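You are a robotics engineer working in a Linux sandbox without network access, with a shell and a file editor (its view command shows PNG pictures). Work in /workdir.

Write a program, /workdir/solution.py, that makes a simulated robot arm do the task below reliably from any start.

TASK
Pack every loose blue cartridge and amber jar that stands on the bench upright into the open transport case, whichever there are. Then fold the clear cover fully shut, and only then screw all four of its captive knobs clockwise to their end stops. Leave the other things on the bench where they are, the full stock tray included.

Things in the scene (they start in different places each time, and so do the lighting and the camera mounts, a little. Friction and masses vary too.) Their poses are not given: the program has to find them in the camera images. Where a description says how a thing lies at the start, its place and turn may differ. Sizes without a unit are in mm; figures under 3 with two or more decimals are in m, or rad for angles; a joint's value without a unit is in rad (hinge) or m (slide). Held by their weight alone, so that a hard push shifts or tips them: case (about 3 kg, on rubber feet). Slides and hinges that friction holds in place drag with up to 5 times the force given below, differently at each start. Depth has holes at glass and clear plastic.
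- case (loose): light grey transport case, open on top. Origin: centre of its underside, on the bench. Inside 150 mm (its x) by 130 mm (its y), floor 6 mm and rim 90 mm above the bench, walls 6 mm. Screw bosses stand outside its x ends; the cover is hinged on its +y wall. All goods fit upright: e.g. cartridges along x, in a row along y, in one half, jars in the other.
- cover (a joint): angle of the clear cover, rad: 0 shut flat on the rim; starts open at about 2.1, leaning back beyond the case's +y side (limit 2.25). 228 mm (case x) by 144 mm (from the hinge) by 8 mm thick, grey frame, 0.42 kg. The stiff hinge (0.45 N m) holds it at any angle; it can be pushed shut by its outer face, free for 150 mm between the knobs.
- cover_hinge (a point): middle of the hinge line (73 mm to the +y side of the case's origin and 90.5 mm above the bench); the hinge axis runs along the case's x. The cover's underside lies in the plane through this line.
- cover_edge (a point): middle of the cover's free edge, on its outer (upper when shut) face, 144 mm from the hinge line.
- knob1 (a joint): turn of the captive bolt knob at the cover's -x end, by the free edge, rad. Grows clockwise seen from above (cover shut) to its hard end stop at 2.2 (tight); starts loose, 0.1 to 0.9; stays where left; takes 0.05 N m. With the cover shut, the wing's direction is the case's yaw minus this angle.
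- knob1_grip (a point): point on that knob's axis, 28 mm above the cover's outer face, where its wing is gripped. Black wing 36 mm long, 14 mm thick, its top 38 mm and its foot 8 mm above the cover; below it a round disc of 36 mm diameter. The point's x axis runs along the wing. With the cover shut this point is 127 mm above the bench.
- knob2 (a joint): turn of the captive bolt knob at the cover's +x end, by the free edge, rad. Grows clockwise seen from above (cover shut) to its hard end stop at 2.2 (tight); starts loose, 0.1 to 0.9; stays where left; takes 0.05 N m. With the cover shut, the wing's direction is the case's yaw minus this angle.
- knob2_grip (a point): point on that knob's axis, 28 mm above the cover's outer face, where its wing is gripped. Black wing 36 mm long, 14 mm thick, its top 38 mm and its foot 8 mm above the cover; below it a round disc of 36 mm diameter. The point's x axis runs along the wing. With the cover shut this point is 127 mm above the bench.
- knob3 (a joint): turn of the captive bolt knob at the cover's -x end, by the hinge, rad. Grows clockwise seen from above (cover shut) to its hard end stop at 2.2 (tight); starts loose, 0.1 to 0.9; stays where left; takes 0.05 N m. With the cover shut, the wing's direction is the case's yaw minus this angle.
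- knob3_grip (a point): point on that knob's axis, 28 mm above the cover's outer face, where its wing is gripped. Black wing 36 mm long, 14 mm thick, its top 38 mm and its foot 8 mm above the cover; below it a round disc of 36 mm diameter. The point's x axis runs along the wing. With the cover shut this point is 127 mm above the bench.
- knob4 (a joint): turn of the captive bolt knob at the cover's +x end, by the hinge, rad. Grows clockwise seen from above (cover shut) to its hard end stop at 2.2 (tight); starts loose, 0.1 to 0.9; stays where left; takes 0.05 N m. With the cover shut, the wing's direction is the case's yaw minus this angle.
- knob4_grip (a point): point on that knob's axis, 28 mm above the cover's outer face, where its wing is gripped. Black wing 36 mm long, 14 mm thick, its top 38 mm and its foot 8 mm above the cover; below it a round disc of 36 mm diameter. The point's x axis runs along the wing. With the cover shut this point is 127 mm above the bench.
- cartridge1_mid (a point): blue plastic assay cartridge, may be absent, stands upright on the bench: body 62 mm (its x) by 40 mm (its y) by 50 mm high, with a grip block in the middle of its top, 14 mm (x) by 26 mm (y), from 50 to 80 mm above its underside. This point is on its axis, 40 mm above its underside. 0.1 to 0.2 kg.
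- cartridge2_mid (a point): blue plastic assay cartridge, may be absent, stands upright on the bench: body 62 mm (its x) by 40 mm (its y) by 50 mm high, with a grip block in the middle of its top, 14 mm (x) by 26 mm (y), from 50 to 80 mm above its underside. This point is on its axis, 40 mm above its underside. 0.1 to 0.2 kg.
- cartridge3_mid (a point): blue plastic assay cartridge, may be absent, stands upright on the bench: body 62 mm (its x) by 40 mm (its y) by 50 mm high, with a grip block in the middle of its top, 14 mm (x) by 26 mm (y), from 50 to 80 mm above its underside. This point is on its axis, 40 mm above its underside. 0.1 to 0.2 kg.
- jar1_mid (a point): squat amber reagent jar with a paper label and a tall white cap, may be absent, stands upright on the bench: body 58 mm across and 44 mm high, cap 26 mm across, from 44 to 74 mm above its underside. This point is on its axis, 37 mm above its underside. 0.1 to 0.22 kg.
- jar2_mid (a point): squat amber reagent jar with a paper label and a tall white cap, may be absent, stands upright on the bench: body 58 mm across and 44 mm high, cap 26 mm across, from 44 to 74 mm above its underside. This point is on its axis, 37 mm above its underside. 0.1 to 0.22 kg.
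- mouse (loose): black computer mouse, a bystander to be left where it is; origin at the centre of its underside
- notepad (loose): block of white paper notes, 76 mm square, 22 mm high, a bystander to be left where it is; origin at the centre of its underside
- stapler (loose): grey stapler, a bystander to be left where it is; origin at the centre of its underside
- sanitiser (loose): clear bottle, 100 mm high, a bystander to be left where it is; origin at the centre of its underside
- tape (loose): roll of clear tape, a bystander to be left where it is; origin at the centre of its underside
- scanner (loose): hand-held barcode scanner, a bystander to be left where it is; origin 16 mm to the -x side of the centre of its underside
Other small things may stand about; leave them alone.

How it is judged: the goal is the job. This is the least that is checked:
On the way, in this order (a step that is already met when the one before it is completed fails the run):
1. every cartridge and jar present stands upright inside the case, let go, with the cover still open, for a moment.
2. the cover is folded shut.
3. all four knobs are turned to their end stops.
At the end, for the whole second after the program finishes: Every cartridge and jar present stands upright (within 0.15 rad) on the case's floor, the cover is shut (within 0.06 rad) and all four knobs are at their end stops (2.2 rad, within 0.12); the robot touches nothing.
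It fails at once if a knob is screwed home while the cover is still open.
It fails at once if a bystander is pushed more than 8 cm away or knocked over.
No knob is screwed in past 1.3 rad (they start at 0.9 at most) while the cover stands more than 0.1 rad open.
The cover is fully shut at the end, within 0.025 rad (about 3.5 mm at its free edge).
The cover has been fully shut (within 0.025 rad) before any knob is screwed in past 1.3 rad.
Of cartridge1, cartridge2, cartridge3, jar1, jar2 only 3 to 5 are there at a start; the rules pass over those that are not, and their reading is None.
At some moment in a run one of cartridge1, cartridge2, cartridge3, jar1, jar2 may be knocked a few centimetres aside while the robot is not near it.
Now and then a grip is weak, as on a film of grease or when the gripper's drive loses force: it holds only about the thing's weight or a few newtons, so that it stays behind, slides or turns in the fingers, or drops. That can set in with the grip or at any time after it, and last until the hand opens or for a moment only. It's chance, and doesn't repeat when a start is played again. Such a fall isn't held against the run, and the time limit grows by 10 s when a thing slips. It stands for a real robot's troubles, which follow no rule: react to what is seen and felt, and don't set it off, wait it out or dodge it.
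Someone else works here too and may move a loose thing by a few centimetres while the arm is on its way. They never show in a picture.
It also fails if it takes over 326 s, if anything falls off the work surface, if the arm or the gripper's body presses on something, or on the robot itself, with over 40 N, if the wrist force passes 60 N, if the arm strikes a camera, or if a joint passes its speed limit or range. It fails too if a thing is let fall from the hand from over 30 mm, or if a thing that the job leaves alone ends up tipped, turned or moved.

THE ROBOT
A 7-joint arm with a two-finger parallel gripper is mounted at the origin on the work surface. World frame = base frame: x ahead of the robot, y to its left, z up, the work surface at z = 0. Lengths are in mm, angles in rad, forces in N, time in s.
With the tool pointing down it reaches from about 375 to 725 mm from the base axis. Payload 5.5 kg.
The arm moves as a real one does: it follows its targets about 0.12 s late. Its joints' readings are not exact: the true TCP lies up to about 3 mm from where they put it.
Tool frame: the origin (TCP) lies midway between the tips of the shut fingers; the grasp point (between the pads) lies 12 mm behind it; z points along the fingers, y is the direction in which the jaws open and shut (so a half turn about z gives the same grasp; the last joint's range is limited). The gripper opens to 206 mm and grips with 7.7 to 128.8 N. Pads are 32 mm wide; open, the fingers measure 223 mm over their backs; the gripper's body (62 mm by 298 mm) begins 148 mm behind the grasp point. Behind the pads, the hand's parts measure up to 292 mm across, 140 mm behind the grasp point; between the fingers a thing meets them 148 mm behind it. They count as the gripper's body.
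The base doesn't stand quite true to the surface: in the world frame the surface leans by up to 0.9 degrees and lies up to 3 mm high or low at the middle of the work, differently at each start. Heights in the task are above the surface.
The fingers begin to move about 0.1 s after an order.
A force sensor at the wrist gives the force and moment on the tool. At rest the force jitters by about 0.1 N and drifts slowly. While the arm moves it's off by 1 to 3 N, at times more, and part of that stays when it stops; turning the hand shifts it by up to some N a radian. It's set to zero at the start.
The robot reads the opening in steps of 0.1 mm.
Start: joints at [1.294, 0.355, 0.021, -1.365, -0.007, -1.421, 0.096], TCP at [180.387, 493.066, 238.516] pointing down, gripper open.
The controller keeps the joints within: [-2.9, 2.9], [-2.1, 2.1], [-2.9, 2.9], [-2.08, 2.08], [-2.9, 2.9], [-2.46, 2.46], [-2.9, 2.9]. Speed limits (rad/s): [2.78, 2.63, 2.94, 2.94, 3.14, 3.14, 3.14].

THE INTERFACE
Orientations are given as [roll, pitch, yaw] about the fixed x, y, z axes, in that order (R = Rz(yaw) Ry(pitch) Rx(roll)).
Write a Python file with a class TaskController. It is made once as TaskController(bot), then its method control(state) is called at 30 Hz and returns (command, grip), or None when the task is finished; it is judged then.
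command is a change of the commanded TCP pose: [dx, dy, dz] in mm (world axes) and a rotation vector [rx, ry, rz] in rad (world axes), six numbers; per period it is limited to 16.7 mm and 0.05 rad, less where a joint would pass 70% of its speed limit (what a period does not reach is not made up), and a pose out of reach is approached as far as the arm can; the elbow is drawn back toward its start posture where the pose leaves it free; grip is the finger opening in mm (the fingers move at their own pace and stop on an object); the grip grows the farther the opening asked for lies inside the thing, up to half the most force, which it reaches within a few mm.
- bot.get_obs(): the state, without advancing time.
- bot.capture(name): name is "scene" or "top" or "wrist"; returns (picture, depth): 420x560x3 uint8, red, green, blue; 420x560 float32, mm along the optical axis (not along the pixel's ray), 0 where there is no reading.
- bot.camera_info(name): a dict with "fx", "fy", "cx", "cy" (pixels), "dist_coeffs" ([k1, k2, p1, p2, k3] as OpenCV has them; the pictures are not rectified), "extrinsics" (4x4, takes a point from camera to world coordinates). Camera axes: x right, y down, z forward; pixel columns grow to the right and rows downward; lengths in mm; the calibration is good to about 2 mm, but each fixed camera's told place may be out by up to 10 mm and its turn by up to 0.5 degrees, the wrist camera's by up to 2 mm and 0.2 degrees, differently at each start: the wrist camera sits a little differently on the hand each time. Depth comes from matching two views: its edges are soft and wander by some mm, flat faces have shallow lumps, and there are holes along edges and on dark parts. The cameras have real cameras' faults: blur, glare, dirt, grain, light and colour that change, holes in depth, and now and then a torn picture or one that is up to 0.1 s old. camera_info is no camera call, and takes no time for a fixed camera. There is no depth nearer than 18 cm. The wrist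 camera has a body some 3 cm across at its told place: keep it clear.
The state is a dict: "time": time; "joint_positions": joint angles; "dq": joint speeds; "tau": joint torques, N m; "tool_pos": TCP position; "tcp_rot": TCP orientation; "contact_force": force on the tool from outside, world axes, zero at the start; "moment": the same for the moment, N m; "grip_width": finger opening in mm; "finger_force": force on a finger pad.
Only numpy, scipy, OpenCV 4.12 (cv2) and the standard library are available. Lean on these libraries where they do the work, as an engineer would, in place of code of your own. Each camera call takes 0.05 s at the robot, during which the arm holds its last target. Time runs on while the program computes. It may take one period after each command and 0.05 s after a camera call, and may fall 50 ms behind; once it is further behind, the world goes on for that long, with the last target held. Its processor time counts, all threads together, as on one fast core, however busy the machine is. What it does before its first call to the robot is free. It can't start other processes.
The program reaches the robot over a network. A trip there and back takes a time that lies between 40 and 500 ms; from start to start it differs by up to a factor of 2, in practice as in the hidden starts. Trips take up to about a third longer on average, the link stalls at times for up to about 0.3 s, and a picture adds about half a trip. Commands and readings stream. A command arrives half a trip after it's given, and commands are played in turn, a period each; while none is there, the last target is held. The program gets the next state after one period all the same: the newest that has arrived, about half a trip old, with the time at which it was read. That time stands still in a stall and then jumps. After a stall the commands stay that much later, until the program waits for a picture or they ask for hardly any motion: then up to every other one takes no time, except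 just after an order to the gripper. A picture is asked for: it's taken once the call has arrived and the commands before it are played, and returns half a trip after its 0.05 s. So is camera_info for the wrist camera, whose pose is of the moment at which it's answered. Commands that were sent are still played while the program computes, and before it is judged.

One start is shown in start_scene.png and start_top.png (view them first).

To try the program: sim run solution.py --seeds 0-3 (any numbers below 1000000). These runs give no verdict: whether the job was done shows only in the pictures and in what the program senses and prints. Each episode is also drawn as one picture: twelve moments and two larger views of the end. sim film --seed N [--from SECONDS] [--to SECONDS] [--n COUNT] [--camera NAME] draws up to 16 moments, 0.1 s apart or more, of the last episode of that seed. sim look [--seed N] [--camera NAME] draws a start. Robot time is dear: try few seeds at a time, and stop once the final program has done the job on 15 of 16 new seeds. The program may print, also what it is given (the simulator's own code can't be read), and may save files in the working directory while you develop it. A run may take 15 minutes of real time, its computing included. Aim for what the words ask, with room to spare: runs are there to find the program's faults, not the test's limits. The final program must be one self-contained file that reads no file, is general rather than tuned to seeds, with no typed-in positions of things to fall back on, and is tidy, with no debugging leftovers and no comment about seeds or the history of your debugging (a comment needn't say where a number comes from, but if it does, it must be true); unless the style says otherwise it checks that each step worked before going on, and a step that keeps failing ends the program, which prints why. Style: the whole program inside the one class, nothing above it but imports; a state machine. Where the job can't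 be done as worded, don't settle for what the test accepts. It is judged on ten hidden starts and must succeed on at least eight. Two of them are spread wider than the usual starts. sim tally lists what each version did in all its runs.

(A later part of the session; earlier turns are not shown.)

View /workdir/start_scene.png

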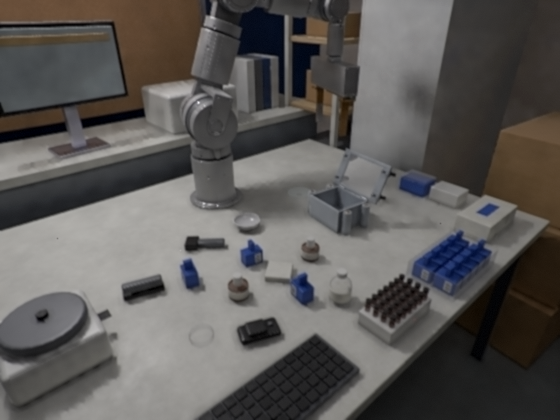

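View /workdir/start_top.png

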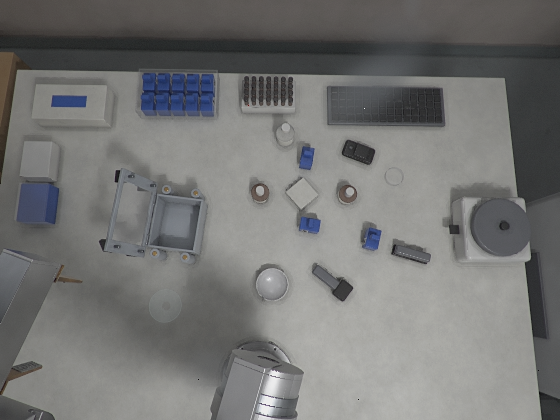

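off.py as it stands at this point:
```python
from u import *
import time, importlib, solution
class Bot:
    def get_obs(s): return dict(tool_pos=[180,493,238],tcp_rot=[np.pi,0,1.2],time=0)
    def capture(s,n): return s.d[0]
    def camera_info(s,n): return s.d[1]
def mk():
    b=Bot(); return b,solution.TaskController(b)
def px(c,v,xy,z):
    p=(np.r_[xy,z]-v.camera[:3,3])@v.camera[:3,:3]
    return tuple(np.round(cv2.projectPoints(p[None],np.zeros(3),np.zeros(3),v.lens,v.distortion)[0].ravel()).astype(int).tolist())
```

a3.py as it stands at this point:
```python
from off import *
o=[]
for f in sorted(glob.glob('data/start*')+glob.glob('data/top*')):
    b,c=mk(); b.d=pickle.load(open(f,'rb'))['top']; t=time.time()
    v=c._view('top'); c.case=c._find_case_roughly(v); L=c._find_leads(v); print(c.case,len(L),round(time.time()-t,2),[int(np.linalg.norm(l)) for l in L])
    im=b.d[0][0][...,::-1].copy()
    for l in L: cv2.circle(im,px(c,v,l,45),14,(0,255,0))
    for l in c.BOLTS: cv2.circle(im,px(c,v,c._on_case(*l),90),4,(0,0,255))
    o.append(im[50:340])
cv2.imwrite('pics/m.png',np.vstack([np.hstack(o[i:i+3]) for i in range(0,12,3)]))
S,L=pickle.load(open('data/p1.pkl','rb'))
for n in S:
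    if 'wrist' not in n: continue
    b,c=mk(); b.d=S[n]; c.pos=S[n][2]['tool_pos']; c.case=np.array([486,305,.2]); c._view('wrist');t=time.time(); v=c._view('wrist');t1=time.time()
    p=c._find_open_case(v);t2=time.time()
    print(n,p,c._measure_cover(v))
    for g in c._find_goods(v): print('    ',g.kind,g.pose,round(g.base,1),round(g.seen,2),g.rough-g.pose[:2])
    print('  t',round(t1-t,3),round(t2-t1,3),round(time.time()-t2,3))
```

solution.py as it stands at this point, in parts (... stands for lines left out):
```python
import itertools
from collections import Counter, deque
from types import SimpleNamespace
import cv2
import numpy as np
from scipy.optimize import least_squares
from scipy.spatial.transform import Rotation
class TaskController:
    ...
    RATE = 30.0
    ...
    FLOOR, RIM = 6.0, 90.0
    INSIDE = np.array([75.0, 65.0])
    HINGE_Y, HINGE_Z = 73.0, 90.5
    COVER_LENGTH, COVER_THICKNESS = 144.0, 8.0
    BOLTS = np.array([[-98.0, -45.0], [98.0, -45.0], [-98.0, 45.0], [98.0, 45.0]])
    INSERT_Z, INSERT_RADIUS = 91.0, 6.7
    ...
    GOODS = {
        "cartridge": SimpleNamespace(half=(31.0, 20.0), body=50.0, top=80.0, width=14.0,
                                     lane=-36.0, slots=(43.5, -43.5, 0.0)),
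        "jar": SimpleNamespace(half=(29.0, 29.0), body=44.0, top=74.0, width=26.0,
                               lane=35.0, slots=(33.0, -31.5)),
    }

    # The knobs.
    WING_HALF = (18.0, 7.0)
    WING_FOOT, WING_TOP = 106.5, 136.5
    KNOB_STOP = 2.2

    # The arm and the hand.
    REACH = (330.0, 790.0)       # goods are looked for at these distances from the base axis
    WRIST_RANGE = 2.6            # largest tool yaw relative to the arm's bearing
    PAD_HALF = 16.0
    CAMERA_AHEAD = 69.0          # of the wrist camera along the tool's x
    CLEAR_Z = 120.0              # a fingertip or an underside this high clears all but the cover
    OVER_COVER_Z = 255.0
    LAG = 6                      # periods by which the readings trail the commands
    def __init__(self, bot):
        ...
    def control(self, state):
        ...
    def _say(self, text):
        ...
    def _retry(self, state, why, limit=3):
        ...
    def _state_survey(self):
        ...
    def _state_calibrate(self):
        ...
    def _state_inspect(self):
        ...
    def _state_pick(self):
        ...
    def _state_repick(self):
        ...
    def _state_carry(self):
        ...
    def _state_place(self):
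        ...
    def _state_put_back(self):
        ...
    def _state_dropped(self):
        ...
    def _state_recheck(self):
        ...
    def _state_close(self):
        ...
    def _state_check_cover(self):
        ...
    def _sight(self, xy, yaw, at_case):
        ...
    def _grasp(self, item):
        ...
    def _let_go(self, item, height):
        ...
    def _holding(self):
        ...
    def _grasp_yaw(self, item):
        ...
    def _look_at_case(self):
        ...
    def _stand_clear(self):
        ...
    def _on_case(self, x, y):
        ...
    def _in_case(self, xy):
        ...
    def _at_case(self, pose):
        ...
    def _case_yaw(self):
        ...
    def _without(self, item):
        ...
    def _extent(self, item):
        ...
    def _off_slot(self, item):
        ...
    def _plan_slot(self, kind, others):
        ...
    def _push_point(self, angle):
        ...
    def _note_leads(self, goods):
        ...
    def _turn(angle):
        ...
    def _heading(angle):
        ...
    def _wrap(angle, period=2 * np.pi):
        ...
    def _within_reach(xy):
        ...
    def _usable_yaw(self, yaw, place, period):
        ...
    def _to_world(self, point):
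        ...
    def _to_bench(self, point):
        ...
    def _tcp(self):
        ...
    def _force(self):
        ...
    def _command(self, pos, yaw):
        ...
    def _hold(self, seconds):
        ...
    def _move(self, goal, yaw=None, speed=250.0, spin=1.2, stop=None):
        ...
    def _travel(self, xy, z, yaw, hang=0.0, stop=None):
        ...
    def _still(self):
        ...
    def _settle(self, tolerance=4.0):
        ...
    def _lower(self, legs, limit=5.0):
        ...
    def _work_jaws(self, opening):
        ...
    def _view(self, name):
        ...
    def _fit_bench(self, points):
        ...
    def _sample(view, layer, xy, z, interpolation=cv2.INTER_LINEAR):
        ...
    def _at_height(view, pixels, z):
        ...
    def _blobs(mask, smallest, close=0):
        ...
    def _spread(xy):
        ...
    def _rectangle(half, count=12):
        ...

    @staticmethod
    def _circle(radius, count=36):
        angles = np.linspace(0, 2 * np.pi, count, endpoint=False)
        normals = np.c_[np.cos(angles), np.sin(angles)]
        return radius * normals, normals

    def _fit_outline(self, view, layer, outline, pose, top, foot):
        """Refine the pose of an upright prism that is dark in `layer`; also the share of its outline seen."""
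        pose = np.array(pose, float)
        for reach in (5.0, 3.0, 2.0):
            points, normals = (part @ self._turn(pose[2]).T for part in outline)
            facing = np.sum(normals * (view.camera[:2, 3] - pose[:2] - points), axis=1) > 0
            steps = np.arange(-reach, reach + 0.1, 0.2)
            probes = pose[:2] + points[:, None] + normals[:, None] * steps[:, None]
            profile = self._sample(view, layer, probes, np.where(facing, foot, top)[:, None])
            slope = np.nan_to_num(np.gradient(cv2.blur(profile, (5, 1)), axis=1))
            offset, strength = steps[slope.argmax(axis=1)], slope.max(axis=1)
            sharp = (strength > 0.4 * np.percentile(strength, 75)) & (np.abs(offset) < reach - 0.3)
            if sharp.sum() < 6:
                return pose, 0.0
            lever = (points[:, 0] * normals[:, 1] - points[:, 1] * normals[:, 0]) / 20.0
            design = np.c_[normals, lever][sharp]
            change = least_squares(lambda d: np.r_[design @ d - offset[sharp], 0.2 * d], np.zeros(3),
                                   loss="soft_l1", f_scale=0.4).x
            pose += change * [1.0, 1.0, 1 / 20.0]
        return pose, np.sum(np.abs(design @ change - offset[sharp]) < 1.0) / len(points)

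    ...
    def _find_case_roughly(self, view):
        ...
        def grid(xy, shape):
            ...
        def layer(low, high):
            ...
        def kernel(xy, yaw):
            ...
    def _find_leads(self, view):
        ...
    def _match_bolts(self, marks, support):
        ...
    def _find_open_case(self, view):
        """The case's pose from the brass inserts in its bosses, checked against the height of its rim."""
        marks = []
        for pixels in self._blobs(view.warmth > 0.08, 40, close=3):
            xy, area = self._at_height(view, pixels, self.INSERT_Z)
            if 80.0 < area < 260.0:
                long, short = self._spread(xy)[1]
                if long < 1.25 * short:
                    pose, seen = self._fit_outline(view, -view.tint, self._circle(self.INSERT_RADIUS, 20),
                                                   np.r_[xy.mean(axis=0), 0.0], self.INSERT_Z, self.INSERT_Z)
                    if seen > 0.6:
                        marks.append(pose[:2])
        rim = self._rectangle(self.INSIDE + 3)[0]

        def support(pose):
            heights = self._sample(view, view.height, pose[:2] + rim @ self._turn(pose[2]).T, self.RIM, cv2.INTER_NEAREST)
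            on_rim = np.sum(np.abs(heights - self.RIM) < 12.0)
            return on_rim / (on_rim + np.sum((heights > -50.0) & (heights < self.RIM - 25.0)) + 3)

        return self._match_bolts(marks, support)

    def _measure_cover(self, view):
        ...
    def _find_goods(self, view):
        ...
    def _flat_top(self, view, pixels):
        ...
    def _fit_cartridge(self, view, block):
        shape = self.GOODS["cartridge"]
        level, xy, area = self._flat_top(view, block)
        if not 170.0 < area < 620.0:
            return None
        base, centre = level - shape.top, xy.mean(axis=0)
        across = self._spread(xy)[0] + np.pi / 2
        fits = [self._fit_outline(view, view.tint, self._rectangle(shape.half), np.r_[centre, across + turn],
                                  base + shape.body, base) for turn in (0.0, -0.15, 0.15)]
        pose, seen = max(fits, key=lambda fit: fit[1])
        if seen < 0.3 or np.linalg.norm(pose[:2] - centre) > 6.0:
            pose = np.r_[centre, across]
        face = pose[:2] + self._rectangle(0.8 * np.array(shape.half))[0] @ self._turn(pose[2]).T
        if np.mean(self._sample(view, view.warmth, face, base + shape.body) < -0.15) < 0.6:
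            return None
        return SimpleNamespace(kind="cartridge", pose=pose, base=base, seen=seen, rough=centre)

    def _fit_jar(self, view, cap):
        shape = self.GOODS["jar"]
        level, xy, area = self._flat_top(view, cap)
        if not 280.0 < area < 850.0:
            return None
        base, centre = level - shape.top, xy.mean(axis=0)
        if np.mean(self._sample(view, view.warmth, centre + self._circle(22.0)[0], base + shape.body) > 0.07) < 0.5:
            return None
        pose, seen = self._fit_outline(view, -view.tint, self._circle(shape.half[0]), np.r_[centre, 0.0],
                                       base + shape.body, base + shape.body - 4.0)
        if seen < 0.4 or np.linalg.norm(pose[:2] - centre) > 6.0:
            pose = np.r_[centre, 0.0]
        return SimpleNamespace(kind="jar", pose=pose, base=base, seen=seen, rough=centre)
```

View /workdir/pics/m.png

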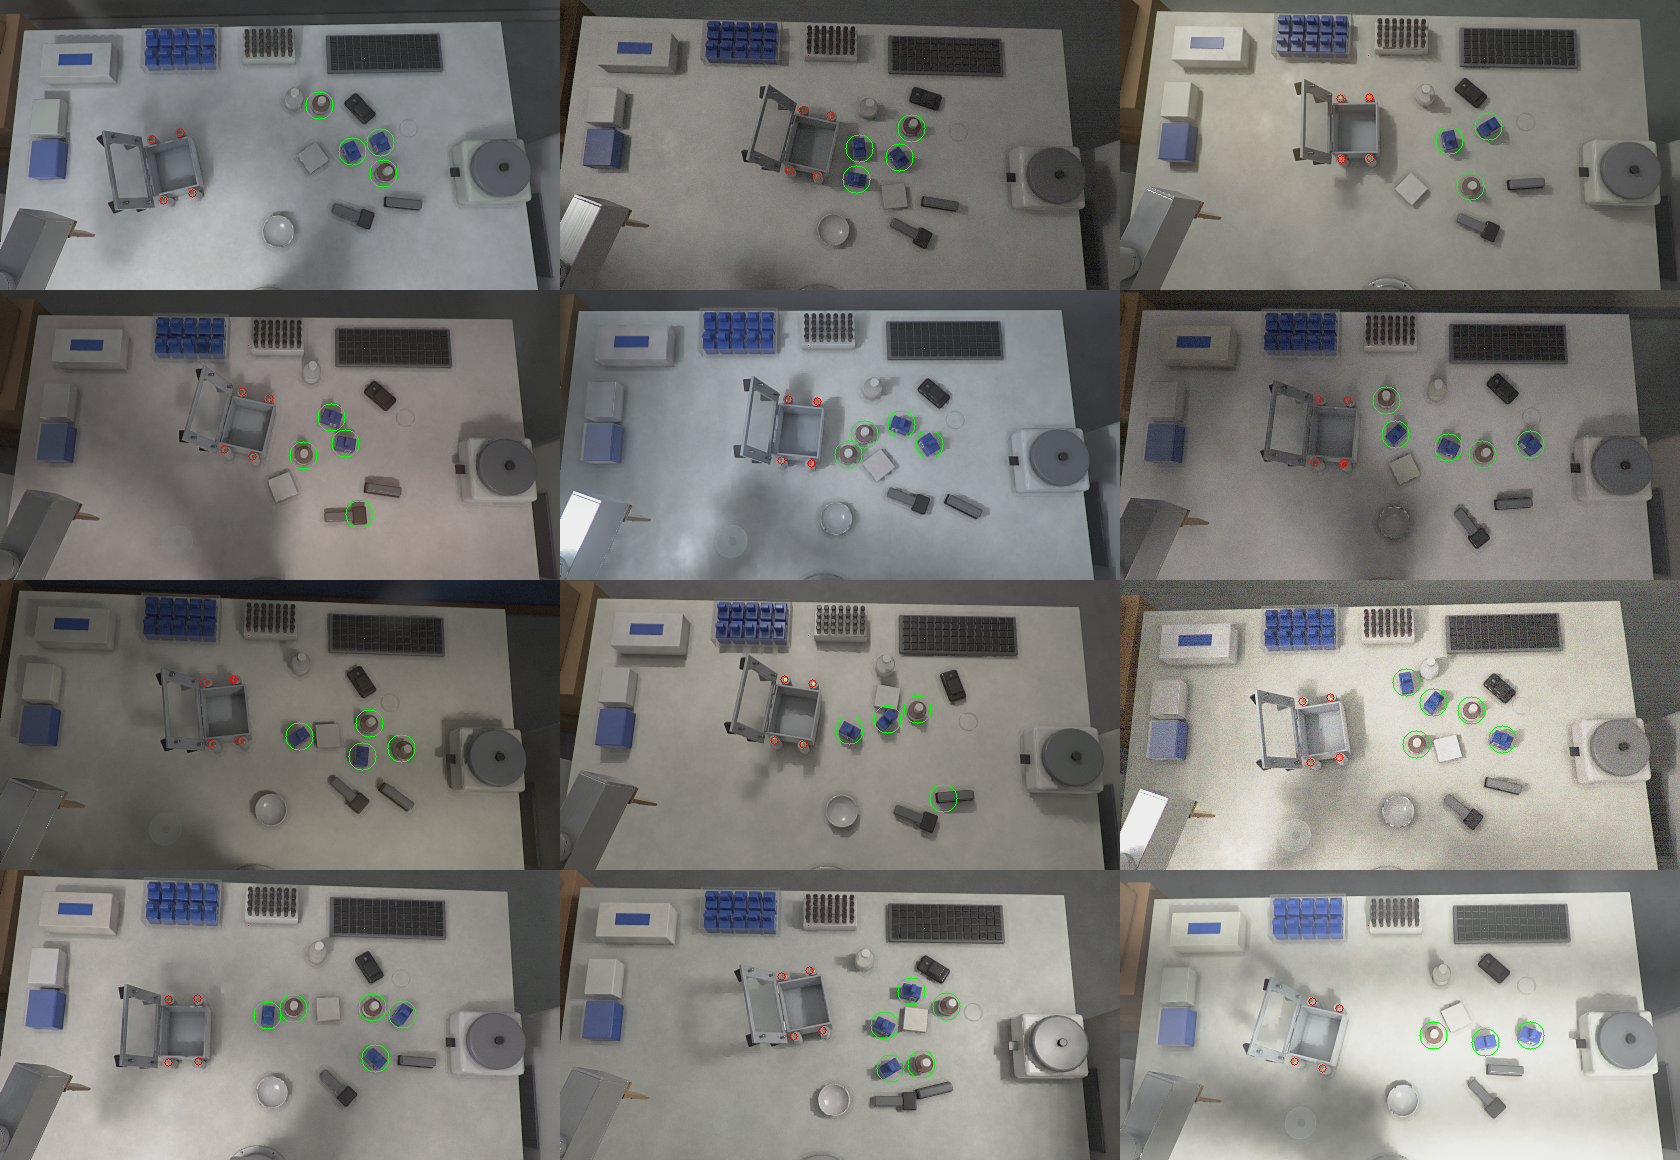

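```bash
cd /workdir; cat > a4.py <<'E'
from off import *
S,L=pickle.load(open('data/p1.pkl','rb'))
o=[]
for n in ['cart115_wrist','jar115_wrist','jar160_wrist']:
    b,c=mk(); b.d=S[n]; c.pos=S[n][2]['tool_pos']; c.case=np.array([486,305,.2]); v=c._view('wrist')
    for g in c._find_goods(v):
        sh=c.GOODS[g.kind]
        y,x=np.mgrid[45:-45:-.5,-45:45:.5]; xy=g.pose[:2]+np.dstack([x,y])@c._turn(g.pose[2]).T
        r=np.dstack([c._sample(v,b.d[0][0][...,k].astype(np.float32),xy[:,:],g.base+sh.body) if 0 else np.vstack([c._sample(v,b.d[0][0][...,k].astype(np.float32),xy[i:i+60],g.base+sh.body) for i in (0,60,120)]) for k in (2,1,0)])
        t=np.vstack([c._sample(v,v.tint,xy[i:i+60],g.base+sh.body) for i in (0,60,120)])
        col=[]
        for im in (np.clip(np.nan_to_num(r)*1.7,0,255).astype(np.uint8),cv2.cvtColor(np.clip(128+np.nan_to_num(t)*250,0,255).astype(np.uint8),cv2.COLOR_GRAY2BGR)):
            im=cv2.resize(im,None,fx=2,fy=2)
            if g.kind=='jar': cv2.circle(im,(180,180),116,(0,255,0))
            else: cv2.rectangle(im,(180-124,100),(180+124,260),(0,255,0))
            col.append(im)
        o.append(np.vstack(col))
b,c=mk(); b.d=S['case180_wrist']; c.pos=b.d[2]['tool_pos']; c.case=np.array([486,305,.2]); v=c._view('wrist'); c.case=c._find_open_case(v)
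m=v.height>60; q=c._in_case(v.xy[m]); im=np.zeros((720,720,3),np.uint8)
for (x,y),z in zip(q,v.height[m]):
    if 0<y<230 and z<290: im[int((295-z)*3),int(y*3)]=(0,255,0) if abs(x)>60 else (0,0,255)
for a in (1.87,2.1): cv2.line(im,(219,int((295-90.5)*3)),(int(3*(73-144*np.cos(a))),int(3*(295-90.5-144*np.sin(a)))),(255,255,255))
o+= [im[:,:360],im[:,360:]]
cv2.imwrite('pics/m.png',np.vstack([np.hstack(o[:5]),np.hstack(o[5:10])]))
E
python3 a4.py
```

View /workdir/pics/m.png

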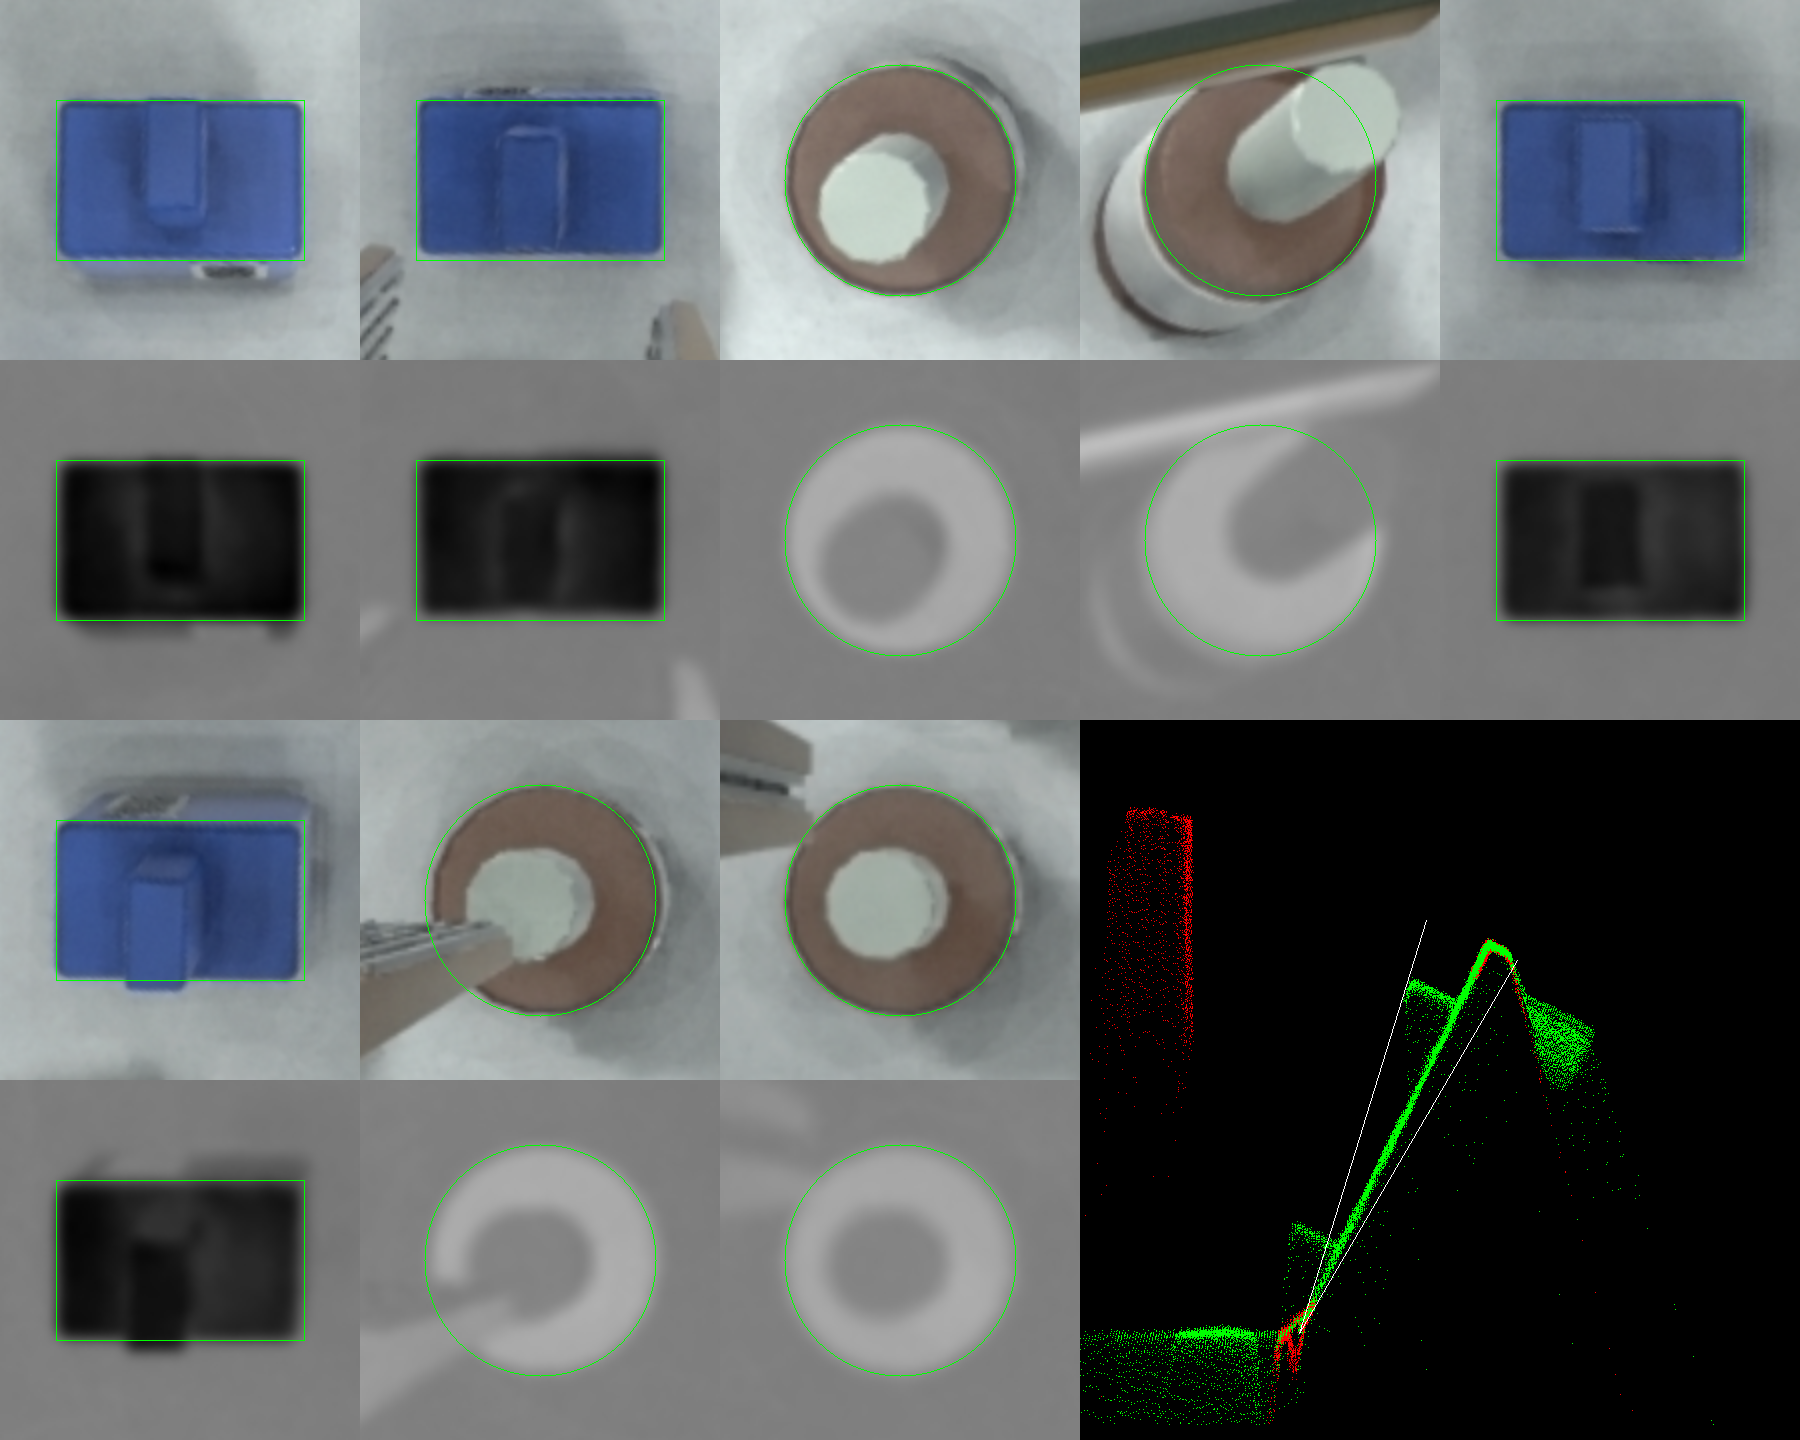

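```bash
cd /workdir; python3 - <<'E'
s=open('solution.py').read()
s=s.replace('''    def _fit_outline(self, view, layer, outline, pose, top, foot):
        """Refine the pose of an upright prism that is dark in `layer`; also the share of its outline seen."""''','''    def _fit_outline(self, view, layer, outline, pose, z):
        """Refine the pose of a level face that is dark in `layer`; also the share of its outline seen.

        Edges below which a side face shows are less sharp and count for less.
        """''')
s=s.replace("probes, np.where(facing, foot, top)[:, None])","probes, z)")
s=s.replace('''            change = least_squares(lambda d: np.r_[design @ d - offset[sharp], 0.2 * d], np.zeros(3),''','''            weight = np.where(facing, 0.5, 1.0)[sharp]
            change = least_squares(lambda d: np.r_[weight * (design @ d - offset[sharp]), 0.2 * d], np.zeros(3),''')
s=s.replace("self.INSERT_Z, self.INSERT_Z)","self.INSERT_Z)")
s=s.replace('''self._rectangle(shape.half), np.r_[centre, across + turn],
                                  base + shape.body, base) for''','''outline, np.r_[centre, across + turn], base + shape.body)
                for''').replace("        fits = [self._fit","        outline = self._rectangle(np.array(shape.half) - self.CHAMFER)\n        fits = [self._fit")
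s=s.replace('''self._circle(shape.half[0]), np.r_[centre, 0.0],
                                       base + shape.body, base + shape.body - 4.0)''','''self._circle(shape.half[0] - 2 * self.CHAMFER),
                                       np.r_[centre, 0.0], base + shape.body)''')
s=s.replace('''    }

    # The knobs''','''    }
    CHAMFER = 0.6

    # The knobs''')
open('solution.py','w').write(s)
E
python3 a3.py | tail -32
cat > wrap.txt <<'E'

import pickle, time as _t
_Base = TaskController
class TaskController(_Base):
    def __init__(s, bot):
        s.log=[]; s.shots=[]; s.last=None
        class B:
            def get_obs(_): return bot.get_obs()
            def capture(_,n): s._cap=bot.capture(n); return s._cap
            def camera_info(_,n):
                i=bot.camera_info(n)
                s.shots.append(dict(name=n,cap=s._cap,info=i,t=s.obs['time'],state=s.state,pos=s.pos.copy(),yaw=s.yaw,case=None if s.case is None else s.case.copy(),shift=s.camera_shift.copy()))
                return i
        np.set_printoptions(precision=2,suppress=True,linewidth=200)
        s.fn=None
        super().__init__(B())
    def control(s, st):
        try: r=super().control(st)
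        except Exception:
            import traceback; print(traceback.format_exc()); r=None
        s.log.append((s.state,st,s.pos.copy(),s.yaw,s.grip,s._tcp(),None if s.case is None else s.case.copy()))
        if s.state!=s.last:
            if s.last=='inspect': print('   packed',[(i.kind[0],s._in_case(i.pose[:2]).round(1).tolist(),round(float(s._wrap(i.pose[2]-s.case[2],np.pi)),2) if i.kind[0]=='c' else 0,round(float(i.base),1),round(float(i.seen),2)) for i in s.packed],'case',s.case,'cov',s.cover_angle and round(s.cover_angle,2))
            if s.last=='calibrate': print('   shift',s.camera_shift,s.top_shift)
            print(round(st['time'],1),s.state,end='; ')
            s.last=s.state
        if r is None or st['time']>320:
            c=next(x[6] for x in s.log if x[6] is not None)
            fn=f'data/run_{int(_t.time())%100000}_{int(c[0])}_{int(c[1])}.pkl'; print('\n',fn)
            pickle.dump((s.log,s.shots),open(fn,'wb')); return None
        return r
E
cat > go.sh <<'E'
cat solution.py wrap.txt $2 > dev.py; sim run dev.py --seeds $1
E
time sh go.sh 1
```

```text
case180_wrist [481.128 281.285   0.221] 1.8701924836665238
  t 0.014 0.012 0.006
case120_wrist [480.837 281.679   0.222] 1.7709476665341015
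  t 0.013 0.013 0.005
case180r_wrist [483.121 284.298   0.222] None
  t 0.014 0.025 0.005
case120r_wrist [482.039 283.6     0.222] None
  t 0.016 0.026 0.004
cart180_wrist None None
     cartridge [ 552.623 -379.898    3.516] -0.2 1.0 [0.073 0.017]
     cartridge [ 525.981 -284.404    3.528] -0.3 1.0 [ 0.646 -0.569]
     jar [ 456.358 -388.661    0.   ] 0.2 0.97 [-0.106 -0.295]
     jar [ 689.719 -193.179    0.   ] 0.0 0.67 [0.559 0.173]
  t 0.014 0.001 0.055
cart115_wrist None None
     cartridge [ 553.427 -380.158    3.514] -0.0 1.0 [-0.147  0.981]
     cartridge [ 526.606 -284.681    3.532] -0.0 1.0 [ 0.756 -0.29 ]
     jar [ 457.267 -388.812    0.   ] 0.1 0.97 [-0.13  -0.182]
     jar [ 690.363 -193.338    0.   ] -0.1 0.33 [0. 0.]
  t 0.014 0.001 0.054
jar115_wrist None None
     cartridge [ 550.401 -379.898    3.509] -0.1 1.0 [-0.289  0.103]
     cartridge [ 523.727 -284.505    3.534] 0.0 0.92 [ 0.108 -0.739]
     jar [ 453.915 -389.086    0.   ] 0.4 0.92 [3.99  0.578]
  t 0.015 0.001 0.051
jar160_wrist None None
     jar [ 690.444 -190.954    0.   ] 0.1 1.0 [0.35  0.029]
  t 0.014 0.008 0.01
near_wrist None None
     cartridge [ 522.801 -284.286    3.53 ] -0.1 0.67 [-1.014  1.383]
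     jar [ 452.464 -387.768    0.   ] -0.3 0.39 [0. 0.]
  t 0.016 0.001 0.032
seed 1: ran (143.45 s, 1.1 s of it while the program computed)
  peaks (forces smoothed over 0.04 s; joint_speed as a share of its limit): {'wrist_N': 42.0, 'joint_speed': 0.53}; upsets: ['jar1 knocked at 44.2 s']
  printed:
    0.0 calibrate;    shift [ 1.38 -1.08 -0.18] [  8.25 -15.76]
    8.4 inspect;    packed [] case [482.38 282.49   0.22] cov 2.02
    12.4 pick; 24.1 carry; 27.8 place; 36.1 inspect;    packed [('j', [34.6, 32.0], 0, 6.5, 0.75)] case [482.06 282.75   0.22] cov 2.02
    37.3 pick; 49.8 carry; 53.7 place; 61.9 inspect;    packed [('c', [-35.5, 40.6], 0.01, 6.4, 0.5), ('j', [27.8, 35.6], 0, 6.4, 0.75)] case [481.94 282.65   0.22] cov 2.02
    63.1 pick; 75.9 carry; 80.2 place; 87.2 inspect;    packed [('c', [-35.8, 40.5], 0.02, 6.3, 0.56), ('j', [27.9, 35.7], 0, 6.4, 0.75), ('j', [35.3, -31.5], 0, 6.6, 0.75)] case [481.81 282.51   0.22] cov 2.03
    88.4 pick; 101.1 carry; 105.2 place; 113.4 inspect;    packed [('c', [-35.6, 40.3], 0.02, 6.4, 0.56), ('c', [-34.4, -43.9], 0.01, 6.0, 0.71), ('j', [27.9, 35.7], 0, 6.5, 0.72), ('j', [35.0, -31.6], 0, 6.8, 0.72)] case [481.83 282.85   0.22] cov 2.02
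    115.1 recheck; [117.8 s] something is still on the bench; trying again
    117.8 pick; 120.8 inspect;    packed [('c', [-35.4, 40.5], 0.01, 6.4, 0.48), ('c', [-34.4, -44.0], 0.01, 6.1, 0.75), ('j', [28.0, 35.7], 0, 6.4, 0.72), ('j', [35.2, -31.7], 0, 6.6, 0.61)] case [481.98 282.65   0.22] cov 2.02
    125.2 recheck; [127.9 s] packed 4 things
    127.9 close; 139.3 check_cover; 141.8 done; 
     data/run_19989_475_300.pkl
seed 1 drawn, picture: /workdir/pics/film_14_1.png
1 run

real	2m26.614s
user	0m0.022s
sys	0m0.015s
```

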